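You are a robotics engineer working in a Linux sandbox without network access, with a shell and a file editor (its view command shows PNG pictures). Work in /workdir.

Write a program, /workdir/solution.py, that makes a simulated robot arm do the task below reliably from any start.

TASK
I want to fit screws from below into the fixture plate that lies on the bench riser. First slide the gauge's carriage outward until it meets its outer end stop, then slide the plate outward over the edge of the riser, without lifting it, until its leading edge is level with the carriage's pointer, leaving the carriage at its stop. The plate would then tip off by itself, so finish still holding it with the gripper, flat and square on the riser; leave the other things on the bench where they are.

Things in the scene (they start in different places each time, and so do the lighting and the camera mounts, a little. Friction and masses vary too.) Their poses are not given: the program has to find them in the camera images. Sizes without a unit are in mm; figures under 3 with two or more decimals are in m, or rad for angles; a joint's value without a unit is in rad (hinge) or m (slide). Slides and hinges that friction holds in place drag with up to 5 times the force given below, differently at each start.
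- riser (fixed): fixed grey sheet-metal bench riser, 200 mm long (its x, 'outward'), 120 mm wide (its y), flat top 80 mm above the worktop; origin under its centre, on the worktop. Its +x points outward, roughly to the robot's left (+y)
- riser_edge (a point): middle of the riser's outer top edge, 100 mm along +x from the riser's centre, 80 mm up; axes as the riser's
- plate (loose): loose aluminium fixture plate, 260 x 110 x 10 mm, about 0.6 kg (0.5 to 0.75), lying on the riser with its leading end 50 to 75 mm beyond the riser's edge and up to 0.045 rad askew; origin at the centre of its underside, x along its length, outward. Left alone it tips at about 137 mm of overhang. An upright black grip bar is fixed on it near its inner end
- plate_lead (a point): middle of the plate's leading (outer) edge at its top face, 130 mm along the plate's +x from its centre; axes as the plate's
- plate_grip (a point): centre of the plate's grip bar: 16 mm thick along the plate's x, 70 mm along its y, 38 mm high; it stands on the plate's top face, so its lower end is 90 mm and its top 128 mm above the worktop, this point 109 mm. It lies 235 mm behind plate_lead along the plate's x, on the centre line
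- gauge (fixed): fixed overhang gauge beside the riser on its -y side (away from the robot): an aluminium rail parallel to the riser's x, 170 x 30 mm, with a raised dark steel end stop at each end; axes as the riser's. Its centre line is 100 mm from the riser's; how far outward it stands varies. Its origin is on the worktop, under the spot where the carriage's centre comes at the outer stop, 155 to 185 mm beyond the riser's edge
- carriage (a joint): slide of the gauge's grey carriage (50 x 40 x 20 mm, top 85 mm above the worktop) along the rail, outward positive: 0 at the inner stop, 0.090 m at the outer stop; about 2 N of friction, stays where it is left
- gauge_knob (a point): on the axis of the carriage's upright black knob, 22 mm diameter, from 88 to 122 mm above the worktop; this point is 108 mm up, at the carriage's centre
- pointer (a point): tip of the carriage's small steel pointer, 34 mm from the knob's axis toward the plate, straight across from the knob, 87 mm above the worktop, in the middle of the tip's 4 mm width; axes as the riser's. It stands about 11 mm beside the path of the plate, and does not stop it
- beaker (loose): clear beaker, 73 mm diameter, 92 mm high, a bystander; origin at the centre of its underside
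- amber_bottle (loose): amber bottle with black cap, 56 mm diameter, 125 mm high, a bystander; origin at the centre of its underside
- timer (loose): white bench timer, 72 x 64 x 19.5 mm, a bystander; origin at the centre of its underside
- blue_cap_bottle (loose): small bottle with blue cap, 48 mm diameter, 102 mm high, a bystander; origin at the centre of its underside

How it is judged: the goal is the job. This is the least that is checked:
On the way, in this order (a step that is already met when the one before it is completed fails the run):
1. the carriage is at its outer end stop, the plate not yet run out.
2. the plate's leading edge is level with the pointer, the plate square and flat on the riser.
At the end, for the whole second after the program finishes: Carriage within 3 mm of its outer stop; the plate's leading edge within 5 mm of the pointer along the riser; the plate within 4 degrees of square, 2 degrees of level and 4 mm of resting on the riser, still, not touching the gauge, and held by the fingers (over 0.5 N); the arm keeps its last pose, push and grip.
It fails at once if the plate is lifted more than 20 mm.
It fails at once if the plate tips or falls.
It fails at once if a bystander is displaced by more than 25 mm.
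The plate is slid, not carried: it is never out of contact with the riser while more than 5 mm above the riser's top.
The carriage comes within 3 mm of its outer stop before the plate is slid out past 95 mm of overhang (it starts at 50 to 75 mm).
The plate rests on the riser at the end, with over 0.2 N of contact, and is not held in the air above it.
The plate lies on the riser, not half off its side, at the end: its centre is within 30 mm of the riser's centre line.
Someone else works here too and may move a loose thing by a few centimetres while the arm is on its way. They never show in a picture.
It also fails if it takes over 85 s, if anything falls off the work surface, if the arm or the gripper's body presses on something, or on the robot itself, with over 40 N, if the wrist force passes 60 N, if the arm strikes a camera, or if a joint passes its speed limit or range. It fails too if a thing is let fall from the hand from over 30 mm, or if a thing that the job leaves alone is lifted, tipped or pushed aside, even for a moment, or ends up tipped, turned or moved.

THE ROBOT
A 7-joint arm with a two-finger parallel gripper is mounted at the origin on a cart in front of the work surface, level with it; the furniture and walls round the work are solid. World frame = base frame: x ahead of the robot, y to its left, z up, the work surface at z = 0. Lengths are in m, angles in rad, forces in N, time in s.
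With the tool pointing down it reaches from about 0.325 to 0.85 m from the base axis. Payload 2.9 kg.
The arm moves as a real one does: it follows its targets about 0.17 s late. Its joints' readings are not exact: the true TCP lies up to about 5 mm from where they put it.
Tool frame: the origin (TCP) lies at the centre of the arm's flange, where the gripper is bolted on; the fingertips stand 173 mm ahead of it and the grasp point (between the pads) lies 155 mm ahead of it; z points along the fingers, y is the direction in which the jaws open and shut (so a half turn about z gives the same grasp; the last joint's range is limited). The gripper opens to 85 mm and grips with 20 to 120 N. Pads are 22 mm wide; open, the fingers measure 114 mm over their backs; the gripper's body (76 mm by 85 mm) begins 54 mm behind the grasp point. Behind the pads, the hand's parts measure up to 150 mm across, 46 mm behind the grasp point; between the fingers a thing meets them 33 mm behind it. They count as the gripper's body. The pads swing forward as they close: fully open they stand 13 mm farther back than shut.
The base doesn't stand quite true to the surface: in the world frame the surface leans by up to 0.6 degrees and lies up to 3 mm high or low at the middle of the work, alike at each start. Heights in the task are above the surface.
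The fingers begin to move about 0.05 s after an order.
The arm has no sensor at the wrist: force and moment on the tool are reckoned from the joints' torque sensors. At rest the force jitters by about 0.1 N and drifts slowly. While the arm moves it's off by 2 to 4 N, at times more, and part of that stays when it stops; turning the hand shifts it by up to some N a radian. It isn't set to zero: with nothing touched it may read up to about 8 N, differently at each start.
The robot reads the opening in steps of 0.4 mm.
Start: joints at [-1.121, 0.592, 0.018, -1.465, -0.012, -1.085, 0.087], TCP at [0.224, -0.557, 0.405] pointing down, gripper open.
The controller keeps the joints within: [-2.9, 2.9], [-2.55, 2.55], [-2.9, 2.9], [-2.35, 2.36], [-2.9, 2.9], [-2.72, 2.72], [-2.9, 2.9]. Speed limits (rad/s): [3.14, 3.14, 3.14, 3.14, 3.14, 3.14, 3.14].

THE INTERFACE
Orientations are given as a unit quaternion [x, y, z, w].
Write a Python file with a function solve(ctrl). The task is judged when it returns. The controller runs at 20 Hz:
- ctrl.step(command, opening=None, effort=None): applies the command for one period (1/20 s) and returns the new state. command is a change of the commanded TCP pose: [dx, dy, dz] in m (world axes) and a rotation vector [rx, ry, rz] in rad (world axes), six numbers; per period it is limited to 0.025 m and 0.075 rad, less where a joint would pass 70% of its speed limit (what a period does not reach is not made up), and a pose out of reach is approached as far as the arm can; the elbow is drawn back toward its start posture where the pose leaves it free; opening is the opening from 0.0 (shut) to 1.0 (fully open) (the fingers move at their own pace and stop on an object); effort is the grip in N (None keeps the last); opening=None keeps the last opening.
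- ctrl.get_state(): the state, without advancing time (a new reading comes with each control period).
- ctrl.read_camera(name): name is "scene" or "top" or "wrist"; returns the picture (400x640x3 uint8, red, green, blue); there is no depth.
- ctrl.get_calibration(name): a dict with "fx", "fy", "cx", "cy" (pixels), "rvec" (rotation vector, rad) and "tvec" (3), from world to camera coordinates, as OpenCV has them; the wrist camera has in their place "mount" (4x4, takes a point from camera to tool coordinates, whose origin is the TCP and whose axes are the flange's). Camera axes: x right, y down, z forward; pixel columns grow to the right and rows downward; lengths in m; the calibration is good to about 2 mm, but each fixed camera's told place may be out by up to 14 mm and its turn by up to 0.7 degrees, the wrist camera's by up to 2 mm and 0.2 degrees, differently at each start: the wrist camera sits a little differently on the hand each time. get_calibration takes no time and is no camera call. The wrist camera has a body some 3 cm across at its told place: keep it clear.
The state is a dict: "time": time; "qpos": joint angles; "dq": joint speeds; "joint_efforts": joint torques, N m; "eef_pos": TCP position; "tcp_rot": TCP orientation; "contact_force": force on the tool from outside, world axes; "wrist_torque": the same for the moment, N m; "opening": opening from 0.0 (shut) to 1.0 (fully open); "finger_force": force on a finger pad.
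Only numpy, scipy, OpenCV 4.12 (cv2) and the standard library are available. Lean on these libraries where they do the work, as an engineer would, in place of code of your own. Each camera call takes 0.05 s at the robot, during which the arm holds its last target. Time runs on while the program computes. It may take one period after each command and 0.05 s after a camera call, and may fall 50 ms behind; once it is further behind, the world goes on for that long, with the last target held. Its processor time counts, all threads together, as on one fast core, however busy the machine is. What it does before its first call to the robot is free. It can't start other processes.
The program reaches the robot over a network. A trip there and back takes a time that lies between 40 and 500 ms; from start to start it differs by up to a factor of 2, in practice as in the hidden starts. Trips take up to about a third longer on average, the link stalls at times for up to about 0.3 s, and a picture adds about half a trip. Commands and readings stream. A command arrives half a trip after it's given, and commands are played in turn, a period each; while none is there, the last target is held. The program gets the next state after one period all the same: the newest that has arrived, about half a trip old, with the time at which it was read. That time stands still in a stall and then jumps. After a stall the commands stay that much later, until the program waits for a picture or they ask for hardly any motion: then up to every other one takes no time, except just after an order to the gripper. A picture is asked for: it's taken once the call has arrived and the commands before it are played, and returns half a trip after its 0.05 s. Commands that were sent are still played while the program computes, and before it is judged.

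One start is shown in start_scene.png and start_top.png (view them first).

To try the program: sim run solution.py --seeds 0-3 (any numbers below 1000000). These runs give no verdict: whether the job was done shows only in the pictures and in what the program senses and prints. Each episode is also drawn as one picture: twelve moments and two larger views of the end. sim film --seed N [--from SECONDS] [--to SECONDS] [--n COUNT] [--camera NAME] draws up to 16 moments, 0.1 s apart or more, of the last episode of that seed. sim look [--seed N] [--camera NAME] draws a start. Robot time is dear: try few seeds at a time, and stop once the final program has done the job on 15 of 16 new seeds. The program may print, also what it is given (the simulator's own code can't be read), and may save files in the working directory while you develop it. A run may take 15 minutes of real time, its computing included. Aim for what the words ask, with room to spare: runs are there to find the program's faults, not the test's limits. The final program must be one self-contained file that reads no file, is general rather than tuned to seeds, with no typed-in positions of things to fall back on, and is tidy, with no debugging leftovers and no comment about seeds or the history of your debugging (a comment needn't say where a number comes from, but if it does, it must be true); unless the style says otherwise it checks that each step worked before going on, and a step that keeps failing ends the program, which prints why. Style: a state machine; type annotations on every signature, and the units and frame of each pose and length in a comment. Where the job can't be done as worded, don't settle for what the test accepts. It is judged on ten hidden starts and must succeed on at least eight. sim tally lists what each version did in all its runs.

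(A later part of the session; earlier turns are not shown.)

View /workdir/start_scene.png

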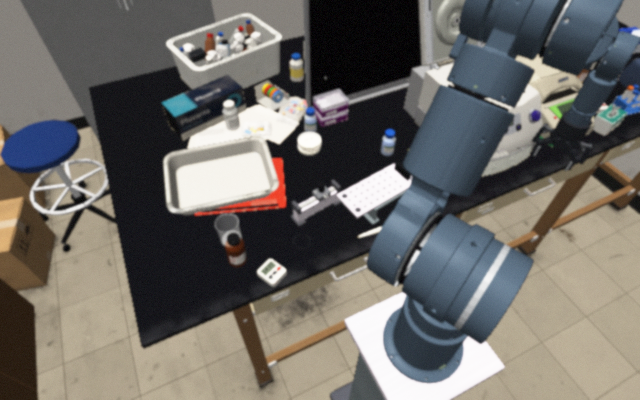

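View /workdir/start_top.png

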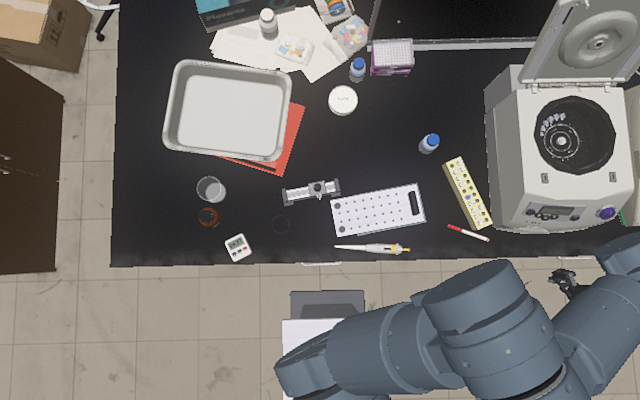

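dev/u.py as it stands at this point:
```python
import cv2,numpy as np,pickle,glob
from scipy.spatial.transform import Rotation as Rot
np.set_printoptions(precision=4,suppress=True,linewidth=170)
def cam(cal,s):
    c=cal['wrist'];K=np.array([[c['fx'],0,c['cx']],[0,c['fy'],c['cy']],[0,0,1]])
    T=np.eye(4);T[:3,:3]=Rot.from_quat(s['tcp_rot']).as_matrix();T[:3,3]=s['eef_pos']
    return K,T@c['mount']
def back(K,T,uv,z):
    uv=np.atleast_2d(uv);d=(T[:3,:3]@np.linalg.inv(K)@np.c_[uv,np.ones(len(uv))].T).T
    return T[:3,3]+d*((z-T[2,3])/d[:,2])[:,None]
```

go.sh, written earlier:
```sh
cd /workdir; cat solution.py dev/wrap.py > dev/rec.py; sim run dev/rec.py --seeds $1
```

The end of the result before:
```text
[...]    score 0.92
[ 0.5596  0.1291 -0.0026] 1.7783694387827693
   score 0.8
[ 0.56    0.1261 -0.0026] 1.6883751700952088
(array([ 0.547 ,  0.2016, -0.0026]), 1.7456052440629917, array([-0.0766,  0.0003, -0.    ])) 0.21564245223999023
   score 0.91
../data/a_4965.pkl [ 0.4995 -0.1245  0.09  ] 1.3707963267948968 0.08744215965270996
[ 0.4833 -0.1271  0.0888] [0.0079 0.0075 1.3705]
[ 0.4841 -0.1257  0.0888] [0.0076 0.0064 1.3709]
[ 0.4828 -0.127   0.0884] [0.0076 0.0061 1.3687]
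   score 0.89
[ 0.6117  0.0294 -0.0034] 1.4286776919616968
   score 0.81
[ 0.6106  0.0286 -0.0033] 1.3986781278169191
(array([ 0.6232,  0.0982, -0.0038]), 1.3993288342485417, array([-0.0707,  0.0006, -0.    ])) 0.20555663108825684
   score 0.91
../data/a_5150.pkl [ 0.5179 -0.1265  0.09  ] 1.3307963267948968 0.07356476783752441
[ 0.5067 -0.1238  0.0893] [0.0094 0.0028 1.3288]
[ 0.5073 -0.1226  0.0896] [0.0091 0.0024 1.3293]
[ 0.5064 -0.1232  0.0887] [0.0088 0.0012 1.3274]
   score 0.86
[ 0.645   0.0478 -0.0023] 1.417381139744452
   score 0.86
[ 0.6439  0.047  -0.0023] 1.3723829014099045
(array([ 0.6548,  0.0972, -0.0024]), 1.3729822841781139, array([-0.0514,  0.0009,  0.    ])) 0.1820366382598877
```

```bash
cd /workdir; bash dev/go.sh 1; cat > dev/show.py <<'E'
import sys;sys.path.insert(0,'..')
from u import *
import solution as S
d=pickle.load(open(f'../data/r_{sys.argv[1]}.pkl','rb')) if sys.argv[1]!='last' else pickle.load(open(max(glob.glob('../data/r_*'),key=__import__('os').path.getmtime),'rb'))
G=d['marks'][-1][2];k=int(sys.argv[3]) if len(sys.argv)>3 else 3
f0=None
for n,c,s,T in d['log'][::k]:
  if len(sys.argv)>2 and n in sys.argv[2].split(','):
    if f0 is None:f0=s['contact_force']
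    print(n[:6],f"{s['time']:.2f}",(S.relative(G,T)[:3,3]*1e3).round(1),((s['eef_pos']-G[:3,3])@G[:3,:3]*1e3).round(1),((s['contact_force']-f0)@G[:3,:3]).round(1),round(s['opening']*85,1),round(s['finger_force'],1),(s['wrist_torque']@G[:3,:3]).round(2))
im=[s[2] for s in d['shots'][1:]][-12:]
if len(im)%2:im.append(im[0]*0)
cv2.imwrite('m.png',np.vstack([np.hstack(im[i:i+2]) for i in range(0,len(im),2)])[...,::-1])
E
cd dev; python3 show.py last push_carriage,grip_bar,slide_plate,check_plate 4
```

View /workdir/dev/m.png

```text
seed 1: ran (68.68 s, 0.19 s of it while the program computed)
  peaks (forces smoothed over 0.04 s; joint_speed as a share of its limit): {'wrist_N': 18.77, 'joint_speed': 0.15}
  printed:
      5.6 survey         car -45.0 lead [-68.   98.8  90. ] mrad [  0.   0. -30.] F [ 4.6 -3.5  1.3] gap 84.9 ff 0
      7.7 read_gauge     car -75.0 lead [-99.   96.2  90. ] mrad [-0.   0.   5.9] F [ 3.9 -2.8 -0.7] gap 84.9 ff 0
     22.6 push_carriage  car 0.0 lead [-99.   96.2  90. ] mrad [-0.   0.   5.9] F [ 5.1 -2.7 -1.4] gap 40.0 ff 0
     24.4 read_gauge     car 0.7 lead [-97.7  98.1  90. ] mrad [-0.   0.  -0.8] F [ 4.5 -3.  -1.8] gap 40.0 ff 0
     37.5 push_carriage  car 0.0 lead [-97.7  98.1  90. ] mrad [-0.   0.  -0.8] F [ 4.7 -3.4 -3. ] gap 40.0 ff 0
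     39.3 read_gauge     car 0.8 lead [-97.5  98.2  90. ] mrad [-0.   0.  -2.3] F [ 4.9 -4.5  0. ] gap 40.0 ff 0
     52.3 push_carriage  car 0.0 lead [-97.5  98.2  90. ] mrad [-0.   0.  -2.3] F [ 3.  -2.8 -1.4] gap 40.0 ff 0
     54.0 read_gauge     car 0.7 lead [-97.5  98.2  90. ] mrad [-0.   0.  -2.4] F [ 3.7 -1.8 -1. ] gap 40.0 ff 0
     67.1 push_carriage  car 0.0 lead [-97.5  98.2  90. ] mrad [-0.   0.  -2.4] F [ 4.3 -3.1 -1.6] gap 40.0 ff 0
    Stopped: READ_GAUGE tried 4 times: 
    tag 56840
seed 1 drawn, picture: /workdir/pics/film_5_1.png
1 run
push_c 7.77 [-97.2  78.9 335. ] [-97.5  81.5 334.2] [0. 0. 0.] 84.9 0.0 [-0.2  -0.08  0.39]
push_c 8.00 [-94.2  68.8 332.1] [-97.4  80.2 335.1] [-0.9  0.  -1. ] 82.6 0.0 [-0.12 -0.06  0.31]
push_c 8.19 [-86.8  43.9 325. ] [-96.9  77.8 335.4] [ 0.3  0.3 -0.7] 56.2 0.0 [-0.09 -0.09  0.41]
push_c 8.39 [-78.9  17.1 317.4] [-93.3  64.6 332. ] [ 1.   2.  -2.1] 40.0 0.0 [ 0.03 -0.14  0.44]
push_c 8.59 [-74.5   2.4 313.2] [-88.7  41.3 324.2] [ 0.2  1.4 -1.5] 40.0 0.0 [-0.03 -0.09  0.4 ]
push_c 8.79 [-74.3   1.8 310.3] [-80.7  16.4 315.4] [ 1.9  0.8 -1.8] 40.0 0.0 [-0.05 -0.16  0.5 ]
push_c 9.00 [-74.3   1.8 299.5] [-75.7   4.1 311.9] [ 0.7  1.4 -3. ] 40.0 0.0 [ 0.07 -0.17  0.41]
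push_c 9.18 [-74.3   1.8 285. ] [-74.3   3.4 310.7] [-0.8  0.1 -1.4] 40.0 0.0 [-0.05 -0.09  0.33]
push_c 9.36 [-74.3   1.8 272.7] [-72.5   1.3 301.9] [-0.1  1.2 -0.9] 40.0 0.0 [-0.11 -0.1   0.36]
push_c 9.60 [-74.3   1.8 268. ] [-74.    1.1 283.7] [ 1.4  0.1 -1.2] 40.0 0.0 [-0.1  -0.12  0.53]
push_c 9.80 [-74.3   1.8 268. ] [-74.3   2.2 272.1] [ 0.2  3.3 -0.7] 40.0 0.0 [-0.07 -0.1   0.34]
push_c 9.99 [-74.    1.8 268. ] [-74.4   2.5 268.7] [-0.1  3.1 -2.9] 40.0 0.0 [ 0.1  -0.13  0.32]
push_c 10.20 [-71.3   1.7 268. ] [-74.5   2.8 268.8] [-0.5  1.6 -2.2] 40.0 0.0 [ 0.04 -0.12  0.34]
push_c 10.40 [-66.1   1.7 268. ] [-73.9   3.4 268.2] [-0.9  1.2 -2. ] 40.0 0.0 [-0.01 -0.09  0.29]
push_c 10.57 [-58.7   1.6 268. ] [-71.5   4.  267.3] [ 0.1  0.1 -2.2] 40.0 0.0 [-0.02 -0.12  0.42]
push_c 10.80 [-49.6   1.6 268. ] [-65.6   4.7 266.9] [-1.6 -0.1 -1.8] 40.0 0.0 [-0.05 -0.07  0.3 ]
push_c 11.00 [-39.5   1.5 268. ] [-61.    4.4 267. ] [-9.6  2.2 -6.8] 40.0 4.6 [0.66 1.62 0.3 ]
push_c 11.20 [-29.1   1.4 268. ] [-51.7   4.4 267. ] [-10.6   7.   -3.3] 40.0 4.6 [1.23 1.72 0.08]
push_c 11.39 [-19.    1.3 268. ] [-42.2   4.4 266.9] [-10.    8.2   0.2] 40.0 4.7 [1.78 1.79 0.12]
push_c 11.60 [-10.    1.2 268. ] [-31.2   3.8 266.8] [-9.3  8.9 -2.2] 40.0 4.6 [1.78 1.72 0.15]
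push_c 11.80 [ -2.6   1.2 268. ] [-21.1   3.6 266.8] [-10.2   9.2  -4.2] 40.0 4.6 [1.61 1.69 0.07]
push_c 11.96 [  2.7   1.1 268. ] [-13.9   3.6 266.8] [-10.7   7.3  -1.9] 40.0 4.6 [1.44 1.76 0.08]
push_c 12.20 [  5.4   1.1 268. ] [ -5.    3.5 266.7] [-9.9  7.8 -2.1] 40.0 4.6 [1.52 1.73 0.11]
push_c 12.38 [  5.8   1.1 268. ] [ -0.5   3.5 266.7] [-10.1   9.3  -1. ] 40.0 4.6 [1.51 1.75 0.07]
push_c 12.60 [  6.    1.1 268. ] [  2.5   3.5 266.7] [-8.9  9.2  1.2] 40.0 4.5 [1.37 1.76 0.17]
push_c 12.80 [  6.2   1.1 268. ] [  3.    3.5 266.7] [-8.4  9.5  1.1] 40.0 4.5 [1.38 1.74 0.2 ]
push_c 13.00 [  6.4   1.1 268. ] [  3.2   3.5 266.7] [-8.9  9.2  1.1] 40.0 4.5 [1.36 1.75 0.17]
push_c 13.19 [  6.6   1.1 268. ] [  3.4   3.5 266.7] [-8.9  9.6  0.9] 40.0 4.5 [1.37 1.76 0.16]
push_c 13.40 [  6.8   1.1 268. ] [  3.6   3.5 266.7] [-8.9  9.2  1.4] 40.0 4.5 [1.34 1.76 0.17]
push_c 13.58 [  7.    1.1 268. ] [  3.8   3.5 266.7] [-8.7  9.1  1.4] 40.0 4.5 [1.34 1.76 0.18]
push_c 13.79 [  7.2   1.1 268. ] [  4.    3.5 266.7] [-8.3  8.4  0.5] 40.0 4.5 [1.39 1.72 0.2 ]
push_c 13.98 [  7.4   1.1 268. ] [  4.2   3.5 266.7] [-8.2  8.7  0.6] 40.0 4.5 [1.42 1.72 0.23]
push_c 14.19 [  7.6   1.1 268. ] [  4.4   3.5 266.7] [-8.1  8.5  0.7] 40.0 4.5 [1.4  1.72 0.25]
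push_c 14.40 [  7.8   1.1 268. ] [  4.6   3.5 266.7] [-8.1  9.1  0.4] 40.0 4.5 [1.45 1.72 0.21]
push_c 14.60 [  8.    1.1 268. ] [  4.8   3.5 266.7] [-7.9  8.8  0.1] 40.0 4.5 [1.45 1.7  0.26]
push_c 14.80 [  8.2   1.1 268. ] [  5.    3.5 266.7] [-7.9  8.9  0.1] 40.0 4.5 [1.44 1.7  0.24]
push_c 14.98 [  8.4   1.1 268. ] [  5.2   3.5 266.7] [-7.7  8.9  0.2] 40.0 4.5 [1.46 1.7  0.26]
push_c 15.19 [  8.6   1.1 268. ] [  5.4   3.5 266.7] [-8.4  9.2  0.1] 40.0 4.5 [1.46 1.72 0.2 ]
push_c 15.38 [  8.8   1.1 268. ] [  5.6   3.5 266.7] [-8.5  8.9 -0.2] 40.0 4.5 [1.49 1.71 0.21]
push_c 15.53 [  9.    1.1 268. ] [  5.7   3.4 266.7] [-8.6  9.  -0.5] 40.0 4.5 [1.51 1.71 0.2 ]
push_c 15.77 [  9.2   1.1 268. ] [  5.9   3.5 266.7] [-8.3  9.3 -0.6] 40.0 4.5 [1.55 1.7  0.2 ]
push_c 15.96 [  9.4   1.1 268. ] [  6.2   3.4 266.7] [-8.2 10.3 -0.9] 40.0 4.5 [1.58 1.69 0.2 ]
push_c 16.19 [  9.6   1.1 268. ] [  6.4   3.4 266.7] [-8.9 10.5 -0.6] 40.0 4.5 [1.57 1.71 0.14]
push_c 16.39 [  9.8   1.1 268. ] [  6.6   3.4 266.7] [-8.8 10.7 -0.6] 40.0 4.5 [1.57 1.71 0.13]
push_c 16.57 [ 10.    1.1 268. ] [  6.8   3.4 266.7] [-8.7 10.4 -0.5] 40.0 4.5 [1.56 1.71 0.16]
push_c 16.79 [ 10.2   1.1 268. ] [  7.    3.4 266.7] [-8.7 10.9 -0.3] 40.0 4.5 [1.55 1.72 0.13]
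push_c 16.97 [ 10.4   1.1 268. ] [  7.2   3.4 266.7] [-8.8 11.1 -0.3] 40.0 4.5 [1.57 1.71 0.13]
push_c 17.19 [ 10.6   1.1 268. ] [  7.4   3.4 266.7] [-8.4 10.9 -0.2] 40.0 4.5 [1.54 1.71 0.16]
push_c 17.39 [ 10.8   1.1 268. ] [  7.6   3.4 266.7] [-8.8 10.7 -0.2] 40.0 4.5 [1.56 1.71 0.15]
push_c 17.58 [ 11.    1.1 268. ] [  7.8   3.4 266.7] [-8.7 10.3 -0.1] 40.0 4.5 [1.53 1.72 0.16]
push_c 17.79 [ 11.2   1.1 268. ] [  8.    3.4 266.7] [-8.  10.3 -0. ] 40.0 4.5 [1.53 1.7  0.21]
push_c 18.00 [ 11.4   1.1 268. ] [  8.2   3.4 266.7] [-7.9 10.5  0.1] 40.0 4.5 [1.53 1.7  0.21]
push_c 18.20 [ 11.6   1.1 268. ] [  8.4   3.4 266.7] [-8.7 10.1  0.3] 40.0 4.5 [1.5  1.73 0.16]
push_c 18.38 [ 11.8   1.1 268. ] [  8.6   3.4 266.7] [-9.  10.4  0.7] 40.0 4.5 [1.5  1.74 0.13]
push_c 18.59 [ 12.   1. 268.] [  8.8   3.4 266.7] [-8.9 10.4  0.2] 40.0 4.5 [1.52 1.74 0.13]
push_c 18.76 [ 12.2   1.  268. ] [  8.9   3.4 266.7] [-9.7 10.1  0.2] 40.0 4.5 [1.51 1.75 0.09]
push_c 18.99 [ 12.4   1.  268. ] [  9.2   3.4 266.7] [-10.1   9.9   0.3] 40.0 4.5 [1.5  1.76 0.04]
push_c 19.19 [ 12.6   1.  268. ] [  9.4   3.4 266.7] [-10.3  10.1   0.4] 40.0 4.5 [1.5  1.78 0.02]
push_c 19.40 [ 12.8   1.  268. ] [  9.6   3.4 266.7] [-10.7   9.4  -0. ] 40.0 4.5 [1.52 1.78 0.01]
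push_c 19.58 [ 13.   1. 268.] [  9.8   3.4 266.7] [-11.    9.6  -0. ] 40.0 4.5 [ 1.53  1.78 -0.01]
push_c 19.78 [ 13.2   1.  268. ] [ 10.    3.4 266.7] [-11.1  10.3  -0.2] 40.0 4.5 [ 1.57  1.77 -0.03]
push_c 19.98 [ 13.4   1.  268. ] [ 10.2   3.4 266.7] [-11.   10.1  -0.3] 40.0 4.5 [ 1.56  1.77 -0.04]
push_c 20.19 [ 13.6   1.  268. ] [ 10.4   3.4 266.7] [-11.1  10.2  -0.7] 40.0 4.5 [ 1.58  1.77 -0.03]
push_c 20.38 [ 13.8   1.  268. ] [ 10.5   3.4 266.7] [-11.1  10.3  -1.1] 40.0 4.5 [ 1.64  1.75 -0.01]
push_c 20.58 [ 14.   1. 268.] [ 10.8   3.4 266.7] [-11.6   9.9  -0.7] 40.0 4.5 [ 1.61  1.78 -0.07]
push_c 20.78 [ 14.2   1.  268. ] [ 10.8   3.4 266.7] [-12.8  10.   -0.6] 40.0 4.9 [ 1.6   1.92 -0.11]
push_c 21.00 [ 14.4   1.  268. ] [ 10.9   3.4 266.7] [-13.5  10.   -0.6] 40.0 5.3 [ 1.6   2.07 -0.12]
push_c 21.20 [ 14.6   1.  268. ] [ 10.9   3.4 266.7] [-14.3   9.7  -0.7] 40.0 5.6 [ 1.62  2.21 -0.14]
push_c 21.39 [ 14.1   1.  268. ] [ 10.9   3.4 266.7] [-15.   10.   -0.4] 40.0 5.9 [ 1.58  2.33 -0.14]
push_c 21.59 [  9.9   1.1 268. ] [ 11.    3.4 266.7] [-15.6   9.7  -0.1] 40.0 6.2 [ 1.58  2.46 -0.13]
push_c 21.79 [  4.2   1.1 268. ] [ 11.    3.4 266.7] [-15.4   9.7  -0.3] 40.0 6.2 [ 1.59  2.47 -0.13]
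push_c 21.98 [  0.9   1.1 268. ] [ 11.    3.4 266.7] [-15.7  11.1  -1. ] 40.0 6.3 [ 1.77  2.47 -0.16]
push_c 22.18 [  0.7   1.1 273.7] [  9.7   1.5 267.2] [-0.   1.2 -1.7] 40.0 0.0 [-0.01 -0.14  0.31]
push_c 22.40 [  0.7   1.1 293.2] [  3.4   0.6 267. ] [ 0.9  0.9 -1.2] 40.0 0.0 [-0.06 -0.12  0.44]
push_c 22.59 [  0.7   1.1 310.4] [  0.8   3.  270.7] [ 2.1  1.1 -1.6] 40.0 0.0 [-0.08 -0.14  0.54]
push_c 24.62 [-21.1  78.1 334.3] [-21.9  81.6 336.1] [ 0.7  0.5 -3. ] 40.0 0.0 [ 0.05 -0.15  0.43]
push_c 24.84 [-15.6  58.4 328.9] [-22.   81.6 336.1] [ 0.4  0.6 -2.6] 40.0 0.0 [ 0.05 -0.15  0.42]
push_c 25.02 [ -7.5  29.3 321. ] [-21.7  80.2 334.9] [-0.7  2.1 -2. ] 40.0 0.0 [ 0.13 -0.07  0.37]
push_c 25.24 [ -1.    6.  314.6] [-11.5  54.1 327.6] [ 1.2  1.3 -2.1] 40.0 0.0 [ 0.04 -0.14  0.46]
push_c 25.43 [  0.7  -0.1 312.7] [ -4.3  27.4 318.6] [ 0.2  0.5 -1. ] 40.0 0.0 [-0.1  -0.1   0.39]
push_c 25.64 [  0.7  -0.1 305.7] [  1.2   6.5 312. ] [ 0.   0.4 -3.3] 40.0 0.0 [ 0.04 -0.15  0.38]
push_c 25.83 [  0.7  -0.1 292.4] [  0.9   1.6 312. ] [ 1.4 -0.2 -1.5] 40.0 0.0 [-0.06 -0.15  0.52]
push_c 26.02 [  0.7  -0.1 278.2] [  0.6   1.4 306.6] [-1.8  0.5 -2.2] 40.0 0.0 [ 0.04 -0.06  0.28]
push_c 26.23 [  0.7  -0.1 269.2] [  1.1  -1.  291.8] [ 0.7 -0.5 -3.1] 40.0 0.0 [ 0.05 -0.16  0.48]
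push_c 26.44 [  0.7  -0.1 268. ] [  0.6   0.5 276.3] [-0.4  1.1 -2. ] 40.0 0.0 [-0.02 -0.11  0.34]
push_c 26.64 [  0.7  -0.1 268. ] [  0.5   0.8 269.2] [-0.2  0.6 -1.6] 40.0 0.0 [-0.08 -0.1   0.37]
push_c 26.80 [  2.2  -0.1 268. ] [  0.6   0.6 268.7] [-1.   0.7 -0.8] 40.0 0.0 [-0.11 -0.07  0.31]
push_c 27.04 [  4.6  -0.1 268. ] [  0.6   0.8 268.5] [-0.7  0.3 -1.2] 40.0 0.0 [-0.08 -0.08  0.34]
push_c 27.23 [  5.1  -0.1 268. ] [  0.7   0.8 268.5] [-1.3  0.1 -1.9] 40.0 0.0 [-0.04 -0.08  0.31]
push_c 27.44 [  5.3  -0.1 268. ] [  0.9   0.7 268.5] [-0.4  0.6 -2.1] 40.0 0.0 [-0.01 -0.1   0.35]
push_c 27.64 [  5.5  -0.1 268. ] [  2.9   1.1 267.9] [-0.1  0.2 -2.3] 40.0 0.0 [-0.02 -0.12  0.37]
push_c 27.83 [  5.7  -0.1 268. ] [  4.3   1.4 267.4] [-0.1  0.  -1.2] 40.0 0.0 [-0.1  -0.1   0.37]
push_c 28.04 [  5.9  -0.1 268. ] [  5.3   1.5 267.3] [-0.2 -0.7 -1.6] 40.0 0.0 [-0.09 -0.1   0.4 ]
push_c 28.22 [  6.1  -0.1 268. ] [  5.6   1.5 267.3] [-0.4 -1.1 -2.2] 40.0 0.0 [-0.05 -0.11  0.39]
push_c 28.43 [  6.3  -0.1 268. ] [  5.8   1.6 267.3] [-1.3 -0.8 -2.3] 40.0 0.0 [-0.05 -0.08  0.31]
push_c 28.63 [  6.5  -0.1 268. ] [  6.    1.3 267.4] [-1.  -0.2 -2.7] 40.0 0.0 [ 0.02 -0.09  0.33]
push_c 28.83 [  6.7  -0.1 268. ] [  6.3   0.7 267.8] [-0.7 -0.2 -3.7] 40.0 0.0 [ 0.09 -0.13  0.35]
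push_c 29.03 [  6.9  -0.1 268. ] [  6.5   0.7 267.9] [-0.1 -0.7 -3.3] 40.0 0.0 [ 0.08 -0.15  0.42]
push_c 29.22 [  7.1  -0.1 268. ] [  6.6   0.7 267.9] [ 0.2 -1.1 -3.6] 40.0 0.0 [ 0.07 -0.16  0.46]
push_c 29.44 [  7.3  -0.1 268. ] [  6.6   0.6 267.9] [ 0.  -0.7 -3.9] 40.0 0.0 [ 0.09 -0.15  0.42]
push_c 29.64 [  7.5  -0.1 268. ] [  6.7   0.6 268. ] [ 0.1 -0.9 -3.3] 40.0 0.0 [ 0.04 -0.15  0.43]
push_c 29.82 [  7.7  -0.1 268. ] [  6.8   0.6 268. ] [-0.2 -0.7 -3.5] 40.0 0.0 [ 0.07 -0.15  0.41]
push_c 30.04 [  7.9  -0.1 268. ] [  7.6   1.1 267.8] [-0.2  0.3 -2.4] 40.0 0.0 [ 0.   -0.12  0.35]
push_c 30.24 [  8.1  -0.1 268. ] [  7.7   1.2 267.8] [ 0.8  0.4 -2.7] 40.0 0.0 [ 0.02 -0.15  0.43]
push_c 30.43 [  8.3  -0.1 268. ] [  7.9   1.2 267.8] [ 0.6 -0.1 -2.5] 40.0 0.0 [ 0.   -0.14  0.47]
push_c 30.63 [  8.5  -0.1 268. ] [  8.2   0.5 268.2] [ 1.   0.2 -2.9] 40.0 0.0 [ 0.04 -0.17  0.49]
push_c 30.82 [  8.7  -0.1 268. ] [  8.4   0.6 268.2] [ 1.5 -0.3 -2.8] 40.0 0.0 [ 0.02 -0.16  0.51]
push_c 31.04 [  8.9  -0.1 268. ] [  8.5   0.6 268.2] [ 0.9  0.  -2.8] 40.0 0.0 [ 0.03 -0.16  0.48]
push_c 31.24 [  9.1  -0.1 268. ] [  8.7   0.6 268.2] [ 0.9  0.1 -2.7] 40.0 0.0 [ 0.03 -0.16  0.48]
push_c 31.44 [  9.3  -0.1 268. ] [  8.8   0.7 268.2] [ 0.6  0.2 -2.6] 40.0 0.0 [ 0.02 -0.15  0.44]
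push_c 31.62 [  9.5  -0.1 268. ] [  9.    0.7 268.2] [ 0.5  0.7 -2.5] 40.0 0.0 [ 0.03 -0.14  0.42]
push_c 31.83 [  9.7  -0.1 268. ] [  9.1   0.7 268.2] [ 1.   0.9 -2.5] 40.0 0.0 [ 0.04 -0.16  0.45]
push_c 32.04 [  9.9  -0.1 268. ] [  9.3   0.7 268.2] [ 0.9  0.7 -2.5] 40.0 0.0 [ 0.05 -0.16  0.46]
push_c 32.23 [ 10.1  -0.1 268. ] [  9.5   0.8 268.2] [ 0.7  1.1 -2.5] 40.0 0.0 [ 0.05 -0.16  0.43]
push_c 32.43 [ 10.3  -0.1 268. ] [  9.6   0.8 268.2] [ 1.1  1.3 -2.4] 40.0 0.0 [ 0.03 -0.15  0.45]
push_c 32.64 [ 10.5  -0.1 268. ] [  9.8   0.8 268.2] [ 1.   1.4 -2.3] 40.0 0.0 [ 0.03 -0.15  0.43]
push_c 32.84 [ 10.7  -0.1 268. ] [ 10.    0.9 268.2] [ 0.9  1.8 -2.4] 40.0 0.0 [ 0.04 -0.15  0.43]
push_c 33.03 [ 10.9  -0.1 268. ] [ 10.1   0.9 268.2] [-2.1  1.8 -1.2] 40.0 1.2 [0.01 0.39 0.39]
push_c 33.24 [ 11.1  -0.1 268. ] [ 10.1   0.9 268.2] [-1.   2.6 -1.3] 40.0 0.8 [0.07 0.21 0.4 ]
push_c 33.44 [ 11.3  -0.1 268. ] [ 10.3   0.9 268.2] [-1.6  2.4 -2.1] 40.0 1.0 [0.07 0.3  0.37]
push_c 33.64 [ 11.5  -0.1 268. ] [ 10.4   0.9 268.2] [-4.5  2.  -2.7] 40.0 2.5 [-0.11  0.89  0.39]
push_c 33.84 [ 11.7  -0.1 268. ] [ 10.5   0.9 268.2] [-4.9  1.6 -3.3] 40.0 2.9 [-0.17  1.03  0.4 ]
push_c 34.04 [ 11.9  -0.1 268. ] [ 10.5   0.9 268.2] [-5.9  1.3 -3.7] 40.0 3.2 [-0.2   1.13  0.38]
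push_c 34.24 [ 12.1  -0.1 268. ] [ 10.5   0.9 268.2] [-6.4  1.1 -3.6] 40.0 3.5 [-0.26  1.25  0.4 ]
push_c 34.43 [ 12.3  -0.1 268. ] [ 10.6   1.  268.2] [-7.2  0.8 -3.8] 40.0 3.8 [-0.31  1.37  0.38]
push_c 34.62 [ 12.5  -0.1 268. ] [ 10.6   1.  268.2] [-7.7  0.6 -3.9] 40.0 4.1 [-0.38  1.48  0.39]
push_c 34.83 [ 12.7  -0.1 268. ] [ 10.6   1.  268.2] [-8.5  0.3 -4.3] 40.0 4.4 [-0.41  1.6   0.39]
push_c 35.04 [ 12.9  -0.1 268. ] [ 10.7   1.  268.2] [-9.  -0.1 -4.6] 40.0 4.7 [-0.47  1.72  0.39]
push_c 35.23 [ 13.1  -0.1 268. ] [ 10.7   1.  268.2] [-9.5 -0.1 -4.7] 40.0 5.0 [-0.53  1.83  0.41]
push_c 35.43 [ 13.3  -0.1 268. ] [ 10.7   1.  268.2] [-10.2  -0.2  -4.9] 40.0 5.3 [-0.58  1.95  0.4 ]
push_c 35.64 [ 13.5  -0.1 268. ] [ 10.8   1.  268.2] [-10.9  -0.6  -5.2] 40.0 5.7 [-0.63  2.07  0.4 ]
push_c 35.83 [ 13.7  -0.1 268. ] [ 10.8   1.  268.2] [-11.1  -0.6  -5.5] 40.0 6.0 [-0.68  2.18  0.43]
push_c 36.02 [ 13.9  -0.1 268. ] [ 10.8   1.  268.2] [-11.9  -0.9  -5.4] 40.0 6.2 [-0.74  2.29  0.41]
push_c 36.24 [ 13.4  -0.1 268. ] [ 10.9   1.  268.2] [-12.2  -0.9  -5.9] 40.0 6.5 [-0.77  2.37  0.41]
push_c 36.43 [  9.1  -0.1 268. ] [ 11.    1.  268.2] [-12.5  -0.6  -6.4] 40.0 6.4 [-0.74  2.35  0.4 ]
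push_c 36.64 [  3.5  -0.1 268. ] [ 11.    1.  268.2] [-12.4  -0.9  -6.8] 40.0 6.3 [-0.71  2.31  0.4 ]
push_c 36.83 [  0.1  -0.1 268. ] [ 11.    1.2 268.5] [-13.2  -1.2 -14.7] 40.0 6.6 [-0.72  2.26  0.37]
push_c 37.03 [ -0.   -0.1 273.7] [  9.3  -0.  270.4] [-0.8  1.4 -1.5] 40.0 0.0 [-0.02 -0.1   0.27]
push_c 37.21 [ -0.   -0.1 293.2] [  3.6  -0.  270. ] [ 0.2  0.2 -3.1] 40.0 0.0 [ 0.08 -0.13  0.43]
push_c 37.43 [ -0.   -0.1 310.4] [  1.1   0.1 275.3] [ 0.3 -1.9 -3.9] 40.0 0.0 [-0.   -0.17  0.43]
push_c 39.46 [-22.3  76.7 334.3] [-23.2  80.3 336.1] [ 0.7 -0.5 -1.2] 40.0 0.0 [-0.11 -0.12  0.47]
push_c 39.65 [-16.5  57.4 328.9] [-23.2  80.3 336.1] [ 0.9 -0.7 -1.1] 40.0 0.0 [-0.12 -0.11  0.49]
push_c 39.85 [ -7.9  28.8 321. ] [-22.9  78.8 334.9] [ 0.1  4.  -2. ] 40.0 0.0 [ 0.16 -0.08  0.39]
push_c 40.03 [ -1.    6.  314.6] [-13.8  57.6 329.4] [-0.4  0.  -2.5] 40.0 0.0 [ 0.05 -0.15  0.33]
push_c 40.25 [  0.7   0.  312.7] [ -7.5  34.3 320.8] [ 0.7  2.3 -2. ] 40.0 0.0 [ 0.08 -0.12  0.42]
push_c 40.44 [  0.7   0.  305.7] [ -1.4  12.1 315.4] [ 1.   0.8 -1.5] 40.0 0.0 [-0.08 -0.13  0.43]
push_c 40.63 [  0.7   0.  292.4] [  0.6   2.4 311.9] [ 0.  -0.6 -1.2] 40.0 0.0 [-0.14 -0.1   0.4 ]
push_c 40.86 [  0.7   0.  278.2] [  0.4   1.8 309. ] [ 1.1 -0.7 -1.5] 40.0 0.0 [-0.04 -0.14  0.53]
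push_c 41.05 [  0.7   0.  269.2] [  1.4  -1.8 297.7] [ 1.2 -0.8 -1. ] 40.0 0.0 [-0.13 -0.14  0.47]
push_c 41.25 [  0.7   0.  268. ] [  0.7   0.4 281. ] [ 1.1  0.7 -0.8] 40.0 0.0 [-0.12 -0.11  0.47]
push_c 41.46 [  0.7   0.  268. ] [  0.6   0.8 270.6] [0.8 3.  0.2] 40.0 0.0 [-0.14 -0.09  0.41]
push_c 41.66 [  2.2   0.  268. ] [  0.6   0.8 268.7] [ 1.6  2.  -0.7] 40.0 0.0 [-0.1  -0.11  0.47]
push_c 41.85 [  4.6   0.  268. ] [  0.7   0.8 268.6] [ 0.9  1.9 -0.4] 40.0 0.0 [-0.1  -0.1   0.41]
push_c 42.06 [  5.1   0.  268. ] [  0.9   0.8 268.5] [ 1.6  1.5 -0.1] 40.0 0.0 [-0.14 -0.11  0.49]
push_c 42.23 [  5.3   0.  268. ] [  1.    0.8 268.5] [ 1.   1.9 -0.3] 40.0 0.0 [-0.11 -0.11  0.42]
push_c 42.44 [  5.5   0.  268. ] [  3.    1.1 268.3] [ 0.6  1.3 -0.8] 40.0 0.0 [-0.08 -0.11  0.41]
push_c 42.66 [  5.7   0.  268. ] [  4.4   1.5 267.4] [ 1.6  1.2 -2.5] 40.0 0.0 [ 0.04 -0.16  0.48]
push_c 42.86 [  5.9   0.  268. ] [  5.5   1.6 267.2] [ 0.3  2.7 -3.6] 40.0 0.0 [ 0.17 -0.18  0.35]
push_c 43.04 [  6.1   0.  268. ] [  5.7   1.6 267.2] [ 0.3  2.5 -3.2] 40.0 0.0 [ 0.14 -0.16  0.36]
push_c 43.26 [  6.3   0.  268. ] [  5.8   1.6 267.2] [ 0.7  2.6 -3.4] 40.0 0.0 [ 0.14 -0.16  0.38]
push_c 43.45 [  6.5   0.  268. ] [  5.9   1.7 267.2] [ 0.7  2.3 -3.7] 40.0 0.0 [ 0.14 -0.17  0.39]
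push_c 43.66 [  6.7   0.  268. ] [  6.3   0.7 267.9] [ 0.3  1.7 -4.5] 40.0 0.0 [ 0.21 -0.19  0.38]
push_c 43.86 [  6.9   0.  268. ] [  6.4   0.8 267.8] [-0.4  0.8 -4.3] 40.0 0.0 [ 0.17 -0.16  0.35]
push_c 44.05 [  7.1   0.  268. ] [  6.3   0.7 267.9] [-0.3  1.6 -3.6] 40.0 0.0 [ 0.14 -0.15  0.33]
push_c 44.26 [  7.3   0.  268. ] [  6.5   0.7 267.9] [-0.3  1.3 -3.7] 40.0 0.0 [ 0.14 -0.16  0.34]
push_c 44.45 [  7.5   0.  268. ] [  6.7   0.7 267.9] [-0.4  1.4 -3.4] 40.0 0.0 [ 0.12 -0.12  0.35]
push_c 44.64 [  7.7   0.  268. ] [  7.5   0.7 267.8] [-1.4  0.4 -5.2] 40.0 0.0 [ 0.26 -0.16  0.27]
push_c 44.85 [  7.9   0.  268. ] [  7.6   0.8 267.7] [-1.7  0.7 -5.5] 40.0 0.0 [ 0.27 -0.16  0.25]
push_c 45.02 [  8.1   0.  268. ] [  7.6   1.2 267.7] [-1.4 -0.1 -3.8] 40.0 0.0 [ 0.11 -0.12  0.27]
push_c 45.26 [  8.3   0.  268. ] [  7.8   1.3 267.7] [-1.5  0.3 -3.4] 40.0 0.0 [ 0.11 -0.11  0.27]
push_c 45.45 [  8.5   0.  268. ] [  8.    1.3 267.7] [-1.5 -0.4 -3.8] 40.0 0.0 [ 0.08 -0.11  0.3 ]
push_c 45.66 [  8.7   0.  268. ] [  8.1   1.3 267.7] [-1.6 -0.1 -4. ] 40.0 0.0 [ 0.12 -0.12  0.28]
push_c 45.85 [  8.9   0.  268. ] [  8.5   0.6 268.2] [-1.6  0.3 -3.6] 40.0 0.0 [ 0.1  -0.11  0.26]
push_c 46.05 [  9.1   0.  268. ] [  8.6   0.7 268.2] [-0.8  1.2 -3.4] 40.0 0.0 [ 0.12 -0.13  0.3 ]
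push_c 46.26 [  9.3   0.  268. ] [  8.8   0.7 268.2] [-1.   1.6 -3.6] 40.0 0.0 [ 0.12 -0.13  0.27]
push_c 46.45 [  9.5   0.  268. ] [  8.9   0.7 268.2] [-1.   1.8 -3.1] 40.0 0.0 [ 0.1  -0.12  0.28]
push_c 46.66 [  9.7   0.  268. ] [  9.1   0.6 269.2] [-1.2  2.2 -2.8] 40.0 0.0 [ 0.1  -0.11  0.26]
push_c 46.85 [  9.9   0.  268. ] [  9.3   0.6 269.2] [-1.2  1.6 -3. ] 40.0 0.0 [ 0.08 -0.11  0.26]
push_c 47.05 [ 10.1   0.  268. ] [  9.5   0.7 269.2] [-1.3  1.5 -2.9] 40.0 0.0 [ 0.09 -0.1   0.27]
push_c 47.25 [ 10.3   0.  268. ] [  9.5   0.6 269.3] [-0.7  1.9 -3.1] 40.0 0.0 [ 0.12 -0.1   0.3 ]
push_c 47.43 [ 10.5   0.  268. ] [ 10.1   0.6 269.2] [-2.2  1.9 -2.8] 40.0 0.5 [0.08 0.11 0.25]
push_c 47.66 [ 10.7   0.  268. ] [ 10.1   0.6 269.2] [-2.2  1.7 -2.8] 40.0 0.4 [0.06 0.06 0.24]
push_c 47.86 [ 10.9   0.  268. ] [ 10.1   0.6 269.2] [-2.1  1.4 -3. ] 40.0 0.4 [0.02 0.07 0.27]
push_c 48.04 [ 11.1   0.  268. ] [ 10.3   0.6 269.2] [-5.3 -0.9 -3.9] 40.0 2.3 [-0.31  0.82  0.32]
push_c 48.26 [ 11.3   0.  268. ] [ 10.4   0.6 269.2] [-6.3 -0.9 -3.8] 40.0 2.6 [-0.37  0.94  0.3 ]
push_c 48.46 [ 11.5   0.  268. ] [ 10.4   0.6 269.2] [-7.  -1.6 -4.1] 40.0 2.9 [-0.42  1.06  0.32]
push_c 48.66 [ 11.7   0.  268. ] [ 10.4   0.7 269.2] [-7.4 -1.5 -4.5] 40.0 3.2 [-0.47  1.18  0.33]
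push_c 48.85 [ 11.9   0.  268. ] [ 10.5   0.7 269.2] [-8.2 -2.  -4.6] 40.0 3.5 [-0.52  1.29  0.33]
push_c 49.02 [ 12.1   0.  268. ] [ 10.5   0.7 269.2] [-8.9 -2.1 -4.7] 40.0 3.8 [-0.58  1.39  0.31]
push_c 49.26 [ 12.3   0.  268. ] [ 10.5   0.7 269.2] [-9.3 -2.7 -4.9] 40.0 4.1 [-0.65  1.53  0.32]
push_c 49.45 [ 12.5   0.  268. ] [ 10.6   0.7 269.2] [-10.3  -2.8  -5.2] 40.0 4.4 [-0.68  1.64  0.31]
push_c 49.65 [ 12.7   0.  268. ] [ 10.6   0.7 269.2] [-10.6  -3.1  -5.4] 40.0 4.7 [-0.74  1.76  0.31]
push_c 49.84 [ 12.9   0.  268. ] [ 10.6   0.7 269.2] [-11.7  -3.4  -5.4] 40.0 5.0 [-0.78  1.89  0.29]
push_c 50.06 [ 13.1   0.  268. ] [ 10.7   0.7 269.2] [-12.5  -3.4  -5.6] 40.0 5.3 [-0.86  2.    0.29]
push_c 50.25 [ 13.3   0.  268. ] [ 10.7   0.7 269.2] [-13.1  -3.8  -5.7] 40.0 5.6 [-0.93  2.12  0.29]
push_c 50.45 [ 13.5   0.  268. ] [ 10.7   0.7 269.3] [-13.5  -3.9  -5.9] 40.0 5.9 [-0.98  2.24  0.31]
push_c 50.65 [ 13.7   0.  268. ] [ 10.8   0.7 269.2] [-14.4  -4.1  -5.8] 40.0 6.3 [-1.07  2.36  0.28]
push_c 50.84 [ 13.9   0.  268. ] [ 10.8   0.7 269.3] [-15.2  -4.5  -6.1] 40.0 6.6 [-1.13  2.5   0.3 ]
push_c 51.06 [ 13.4   0.  268. ] [ 10.8   0.8 269.3] [-15.5  -4.9  -6.2] 40.0 6.9 [-1.18  2.62  0.31]
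push_c 51.26 [  9.1   0.  268. ] [ 10.9   0.8 269.3] [-16.1  -5.   -6.7] 40.0 7.2 [-1.22  2.72  0.32]
push_c 51.45 [  3.5   0.  268. ] [ 10.9   0.8 269.3] [-16.1  -5.2  -6.5] 40.0 7.2 [-1.22  2.7   0.33]
push_c 51.66 [  0.1   0.  268. ] [ 10.7   0.8 269.2] [-13.1  -3.5  -5.3] 40.0 6.0 [-0.9   2.25  0.32]
push_c 51.86 [ -0.    0.  273.7] [  8.7   0.3 269.1] [ 0.3  0.8 -0.8] 40.0 0.0 [-0.09 -0.12  0.35]
push_c 52.04 [ -0.    0.  293.2] [  2.6   1.3 267.9] [-0.2  0.3 -3.2] 40.0 0.0 [ 0.06 -0.13  0.39]
push_c 52.24 [ -0.    0.  310.4] [  0.6   1.  273.5] [-0.8 -1.3 -2.2] 40.0 0.0 [-0.14 -0.1   0.32]
push_c 54.26 [-22.4  76.8 334.3] [-23.3  80.3 336.1] [-0.   1.8 -2.3] 40.0 0.0 [ 0.05 -0.13  0.36]
push_c 54.46 [-16.6  57.4 328.9] [-23.3  80.3 336.1] [-0.1  2.2 -2.5] 40.0 0.0 [ 0.05 -0.12  0.34]
push_c 54.67 [ -8.   28.9 321. ] [-22.7  77.7 334.6] [-0.7  1.3 -3.4] 40.0 0.0 [ 0.19 -0.11  0.39]
push_c 54.87 [ -1.1   6.  314.6] [-13.   55.4 328.3] [ 1.   1.7 -1.7] 40.0 0.0 [ 0.02 -0.15  0.45]
push_c 55.07 [  0.7   0.  312.7] [ -4.9  28.  319. ] [-0.2  2.5 -2.5] 40.0 0.0 [ 0.07 -0.13  0.32]
push_c 55.27 [  0.7   0.  305.7] [  1.    7.4 312.2] [ 0.7  0.5 -2.6] 40.0 0.0 [-0.01 -0.16  0.41]
push_c 55.47 [  0.7   0.  292.4] [  1.    1.7 312. ] [ 0.9  0.7 -2.4] 40.0 0.0 [ 0.04 -0.16  0.45]
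push_c 55.66 [  0.7   0.  278.2] [  0.6   1.6 307. ] [ 1.3  0.8 -1.2] 40.0 0.0 [-0.01 -0.11  0.5 ]
push_c 55.84 [  0.7   0.  269.2] [  1.3  -1.4 294.8] [ 1.   2.2 -2.8] 40.0 0.0 [ 0.1  -0.16  0.42]
push_c 56.06 [  0.7   0.  268. ] [  0.7   0.5 277.8] [ 0.7 -0.1 -1.9] 40.0 0.0 [-0.06 -0.12  0.44]
push_c 56.26 [  0.7   0.  268. ] [  0.6   0.8 269.6] [ 0.8  0.4 -1.3] 40.0 0.0 [-0.09 -0.11  0.47]
push_c 56.47 [  2.2   0.  268. ] [  0.6   0.7 268.7] [ 1.3  0.6 -1.2] 40.0 0.0 [-0.08 -0.13  0.47]
push_c 56.67 [  4.6  -0.  268. ] [  0.7   0.8 268.5] [ 1.  -0.1 -2.1] 40.0 0.0 [-0.03 -0.15  0.48]
push_c 56.86 [  5.1   0.  268. ] [  0.9   0.9 268.5] [ 0.9  0.6 -1.7] 40.0 0.0 [-0.04 -0.13  0.45]
push_c 57.05 [  5.3   0.  268. ] [  0.9   0.7 268.5] [ 1.1  1.  -2.2] 40.0 0.0 [-0.01 -0.15  0.48]
push_c 57.25 [  5.5   0.  268. ] [  3.2   1.2 268.1] [ 0.9  0.5 -2.7] 40.0 0.0 [ 0.03 -0.16  0.44]
push_c 57.47 [  5.7   0.  268. ] [  4.5   1.5 267.4] [ 1.3 -0.3 -2. ] 40.0 0.0 [-0.05 -0.16  0.51]
push_c 57.67 [  5.9   0.  268. ] [  5.7   1.6 267.2] [ 1.5 -1.1 -1.4] 40.0 0.0 [-0.11 -0.15  0.53]
push_c 57.87 [  6.1   0.  268. ] [  5.7   1.6 267.2] [ 1.7 -1.4 -1.2] 40.0 0.0 [-0.13 -0.14  0.56]
push_c 58.07 [  6.3   0.  268. ] [  5.8   1.7 267.2] [ 2.  -0.8 -1.1] 40.0 0.0 [-0.14 -0.14  0.57]
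push_c 58.26 [  6.5   0.  268. ] [  5.9   1.7 267.2] [ 2.1 -0.7 -1.2] 40.0 0.0 [-0.12 -0.15  0.59]
push_c 58.43 [  6.7   0.  268. ] [  6.3   0.7 267.8] [ 1.7 -0.2 -2.2] 40.0 0.0 [-0.02 -0.17  0.54]
push_c 58.63 [  6.9   0.  268. ] [  6.3   0.7 267.9] [ 1.9  0.2 -2.6] 40.0 0.0 [ 0.03 -0.18  0.55]
push_c 58.86 [  7.1   0.  268. ] [  6.4   0.7 267.9] [ 1.6 -0.4 -3.3] 40.0 0.0 [ 0.04 -0.18  0.54]
push_c 59.05 [  7.3   0.  268. ] [  6.5   0.7 267.9] [ 1.6  0.2 -3.4] 40.0 0.0 [ 0.08 -0.19  0.53]
push_c 59.27 [  7.5   0.  268. ] [  7.1   0.7 267.8] [ 1.4  0.5 -3.2] 40.0 0.0 [ 0.08 -0.19  0.49]
push_c 59.47 [  7.7   0.  268. ] [  7.5   0.8 267.7] [ 0.9 -0.6 -3.3] 40.0 0.0 [ 0.05 -0.17  0.49]
push_c 59.62 [  7.9   0.  268. ] [  7.6   0.8 267.7] [ 1.2 -1.1 -3. ] 40.0 0.0 [ 0.   -0.18  0.49]
push_c 59.87 [  8.1   0.  268. ] [  7.7   1.3 267.7] [ 0.9 -0.3 -3.8] 40.0 0.0 [ 0.1  -0.18  0.46]
push_c 60.06 [  8.3   0.  268. ] [  7.8   1.3 267.7] [ 0.5  0.3 -4.2] 40.0 0.0 [ 0.14 -0.18  0.44]
push_c 60.25 [  8.5   0.  268. ] [  8.    1.3 267.7] [ 0.6  0.9 -4.1] 40.0 0.0 [ 0.14 -0.18  0.42]
push_c 60.47 [  8.7   0.  268. ] [  8.1   1.4 267.7] [-0.   0.9 -4.1] 40.0 0.0 [ 0.17 -0.17  0.38]
push_c 60.66 [  8.9   0.  268. ] [  8.5   0.7 268.2] [ 0.4  0.4 -4.1] 40.0 0.0 [ 0.16 -0.17  0.41]
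push_c 60.86 [  9.1   0.  268. ] [  8.6   0.7 268.1] [ 0.1  0.9 -4.3] 40.0 0.0 [ 0.18 -0.18  0.41]
push_c 61.05 [  9.3   0.  268. ] [  8.7   0.7 268.1] [ 0.5  1.4 -4. ] 40.0 0.0 [ 0.16 -0.19  0.41]
push_c 61.27 [  9.5   0.  268. ] [  8.8   0.5 269.1] [ 0.5  1.  -4.3] 40.0 0.0 [ 0.2  -0.19  0.4 ]
push_c 61.46 [  9.7   0.  268. ] [  9.    0.5 269.3] [-0.1  1.9 -4.4] 40.0 0.0 [ 0.23 -0.18  0.33]
push_c 61.67 [  9.9   0.  268. ] [  9.1   0.5 269.3] [ 0.1  2.  -3.9] 40.0 0.0 [ 0.17 -0.16  0.36]
push_c 61.87 [ 10.1   0.  268. ] [  9.3   0.6 269.3] [-0.3  2.  -3.7] 40.0 0.0 [ 0.16 -0.15  0.34]
push_c 62.05 [ 10.3   0.  268. ] [ 10.    0.6 269.2] [-0.6  1.9 -3.4] 40.0 0.0 [ 0.13 -0.12  0.34]
push_c 62.26 [ 10.5   0.  268. ] [ 10.1   0.6 269.1] [-1.2  1.  -3.5] 40.0 0.6 [0.05 0.1  0.37]
push_c 62.45 [ 10.7   0.  268. ] [ 10.1   0.6 269.2] [-2.   0.8 -3.9] 40.0 1.0 [0.01 0.25 0.37]
push_c 62.67 [ 10.9   0.  268. ] [ 10.2   0.6 269.2] [-3.1  0.3 -4.3] 40.0 1.5 [-0.07  0.46  0.36]
push_c 62.87 [ 11.1   0.  268. ] [ 10.2   0.7 269.2] [-4.4 -0.4 -5.2] 40.0 2.0 [-0.13  0.64  0.35]
push_c 63.07 [ 11.3   0.  268. ] [ 10.3   0.7 269.2] [-5.6 -0.9 -5.6] 40.0 2.5 [-0.2   0.84  0.36]
push_c 63.24 [ 11.5   0.  268. ] [ 10.4   0.7 269.2] [-6.1 -1.4 -6. ] 40.0 2.8 [-0.25  0.95  0.37]
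push_c 63.47 [ 11.7   0.  268. ] [ 10.4   0.7 269.2] [-6.9 -1.7 -6.5] 40.0 3.2 [-0.3   1.11  0.36]
push_c 63.67 [ 11.9   0.  268. ] [ 10.4   0.7 269.2] [-7.6 -1.8 -6.7] 40.0 3.5 [-0.36  1.21  0.36]
push_c 63.84 [ 12.1   0.  268. ] [ 10.5   0.7 269.2] [-7.8 -2.3 -7. ] 40.0 3.8 [-0.4   1.32  0.37]
push_c 64.06 [ 12.3   0.  268. ] [ 10.5   0.7 269.2] [-8.6 -2.5 -7.3] 40.0 4.1 [-0.44  1.42  0.37]
push_c 64.26 [ 12.5   0.  268. ] [ 10.5   0.7 269.2] [-9.4 -2.7 -7.5] 40.0 4.4 [-0.5   1.54  0.37]
push_c 64.45 [ 12.7   0.  268. ] [ 10.6   0.7 269.2] [-10.2  -3.1  -7.5] 40.0 4.7 [-0.57  1.66  0.36]
push_c 64.66 [ 12.9   0.  268. ] [ 10.6   0.7 269.2] [-10.6  -3.3  -7.5] 40.0 5.0 [-0.62  1.79  0.38]
push_c 64.86 [ 13.1   0.  268. ] [ 10.6   0.7 269.2] [-11.2  -3.3  -7.8] 40.0 5.3 [-0.69  1.91  0.38]
push_c 65.04 [ 13.3   0.  268. ] [ 10.7   0.7 269.2] [-11.7  -3.9  -7.8] 40.0 5.6 [-0.75  2.01  0.38]
push_c 65.26 [ 13.5   0.  268. ] [ 10.7   0.8 269.2] [-12.5  -4.3  -8.3] 40.0 5.9 [-0.81  2.15  0.41]
push_c 65.47 [ 13.7   0.  268. ] [ 10.7   0.8 269.2] [-12.8  -4.5  -8.7] 40.0 6.2 [-0.85  2.25  0.42]
push_c 65.65 [ 13.9   0.  268. ] [ 10.8   0.8 269.2] [-13.4  -4.7  -8.9] 40.0 6.5 [-0.9   2.36  0.44]
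push_c 65.87 [ 13.4   0.  268. ] [ 10.8   0.8 269.2] [-13.9  -4.6  -9.2] 40.0 6.8 [-0.95  2.49  0.42]
push_c 66.06 [  9.2   0.  268. ] [ 10.8   0.8 269.2] [-14.8  -5.2  -9.6] 40.0 7.1 [-0.99  2.6   0.41]
push_c 66.25 [  3.5   0.  268. ] [ 10.8   0.8 269.2] [-14.6  -5.3  -9.5] 40.0 7.1 [-0.99  2.59  0.41]
push_c 66.46 [  0.2  -0.  268. ] [ 10.8   0.8 269.2] [-13.9  -3.1  -8.7] 40.0 6.7 [-0.76  2.46  0.36]
push_c 66.62 [ -0.   -0.  273.7] [  9.8   0.5 269.1] [ 1.2  1.1 -4. ] 40.0 0.0 [ 0.17 -0.21  0.43]
push_c 66.87 [ -0.   -0.  293.2] [  2.5   1.1 268. ] [ 1.1  1.7 -4.1] 40.0 0.0 [ 0.16 -0.18  0.45]
push_c 67.07 [ -0.   -0.  310.4] [  0.5   1.2 273.6] [ 1.2  0.5 -2.1] 40.0 0.0 [-0.09 -0.15  0.45]
```

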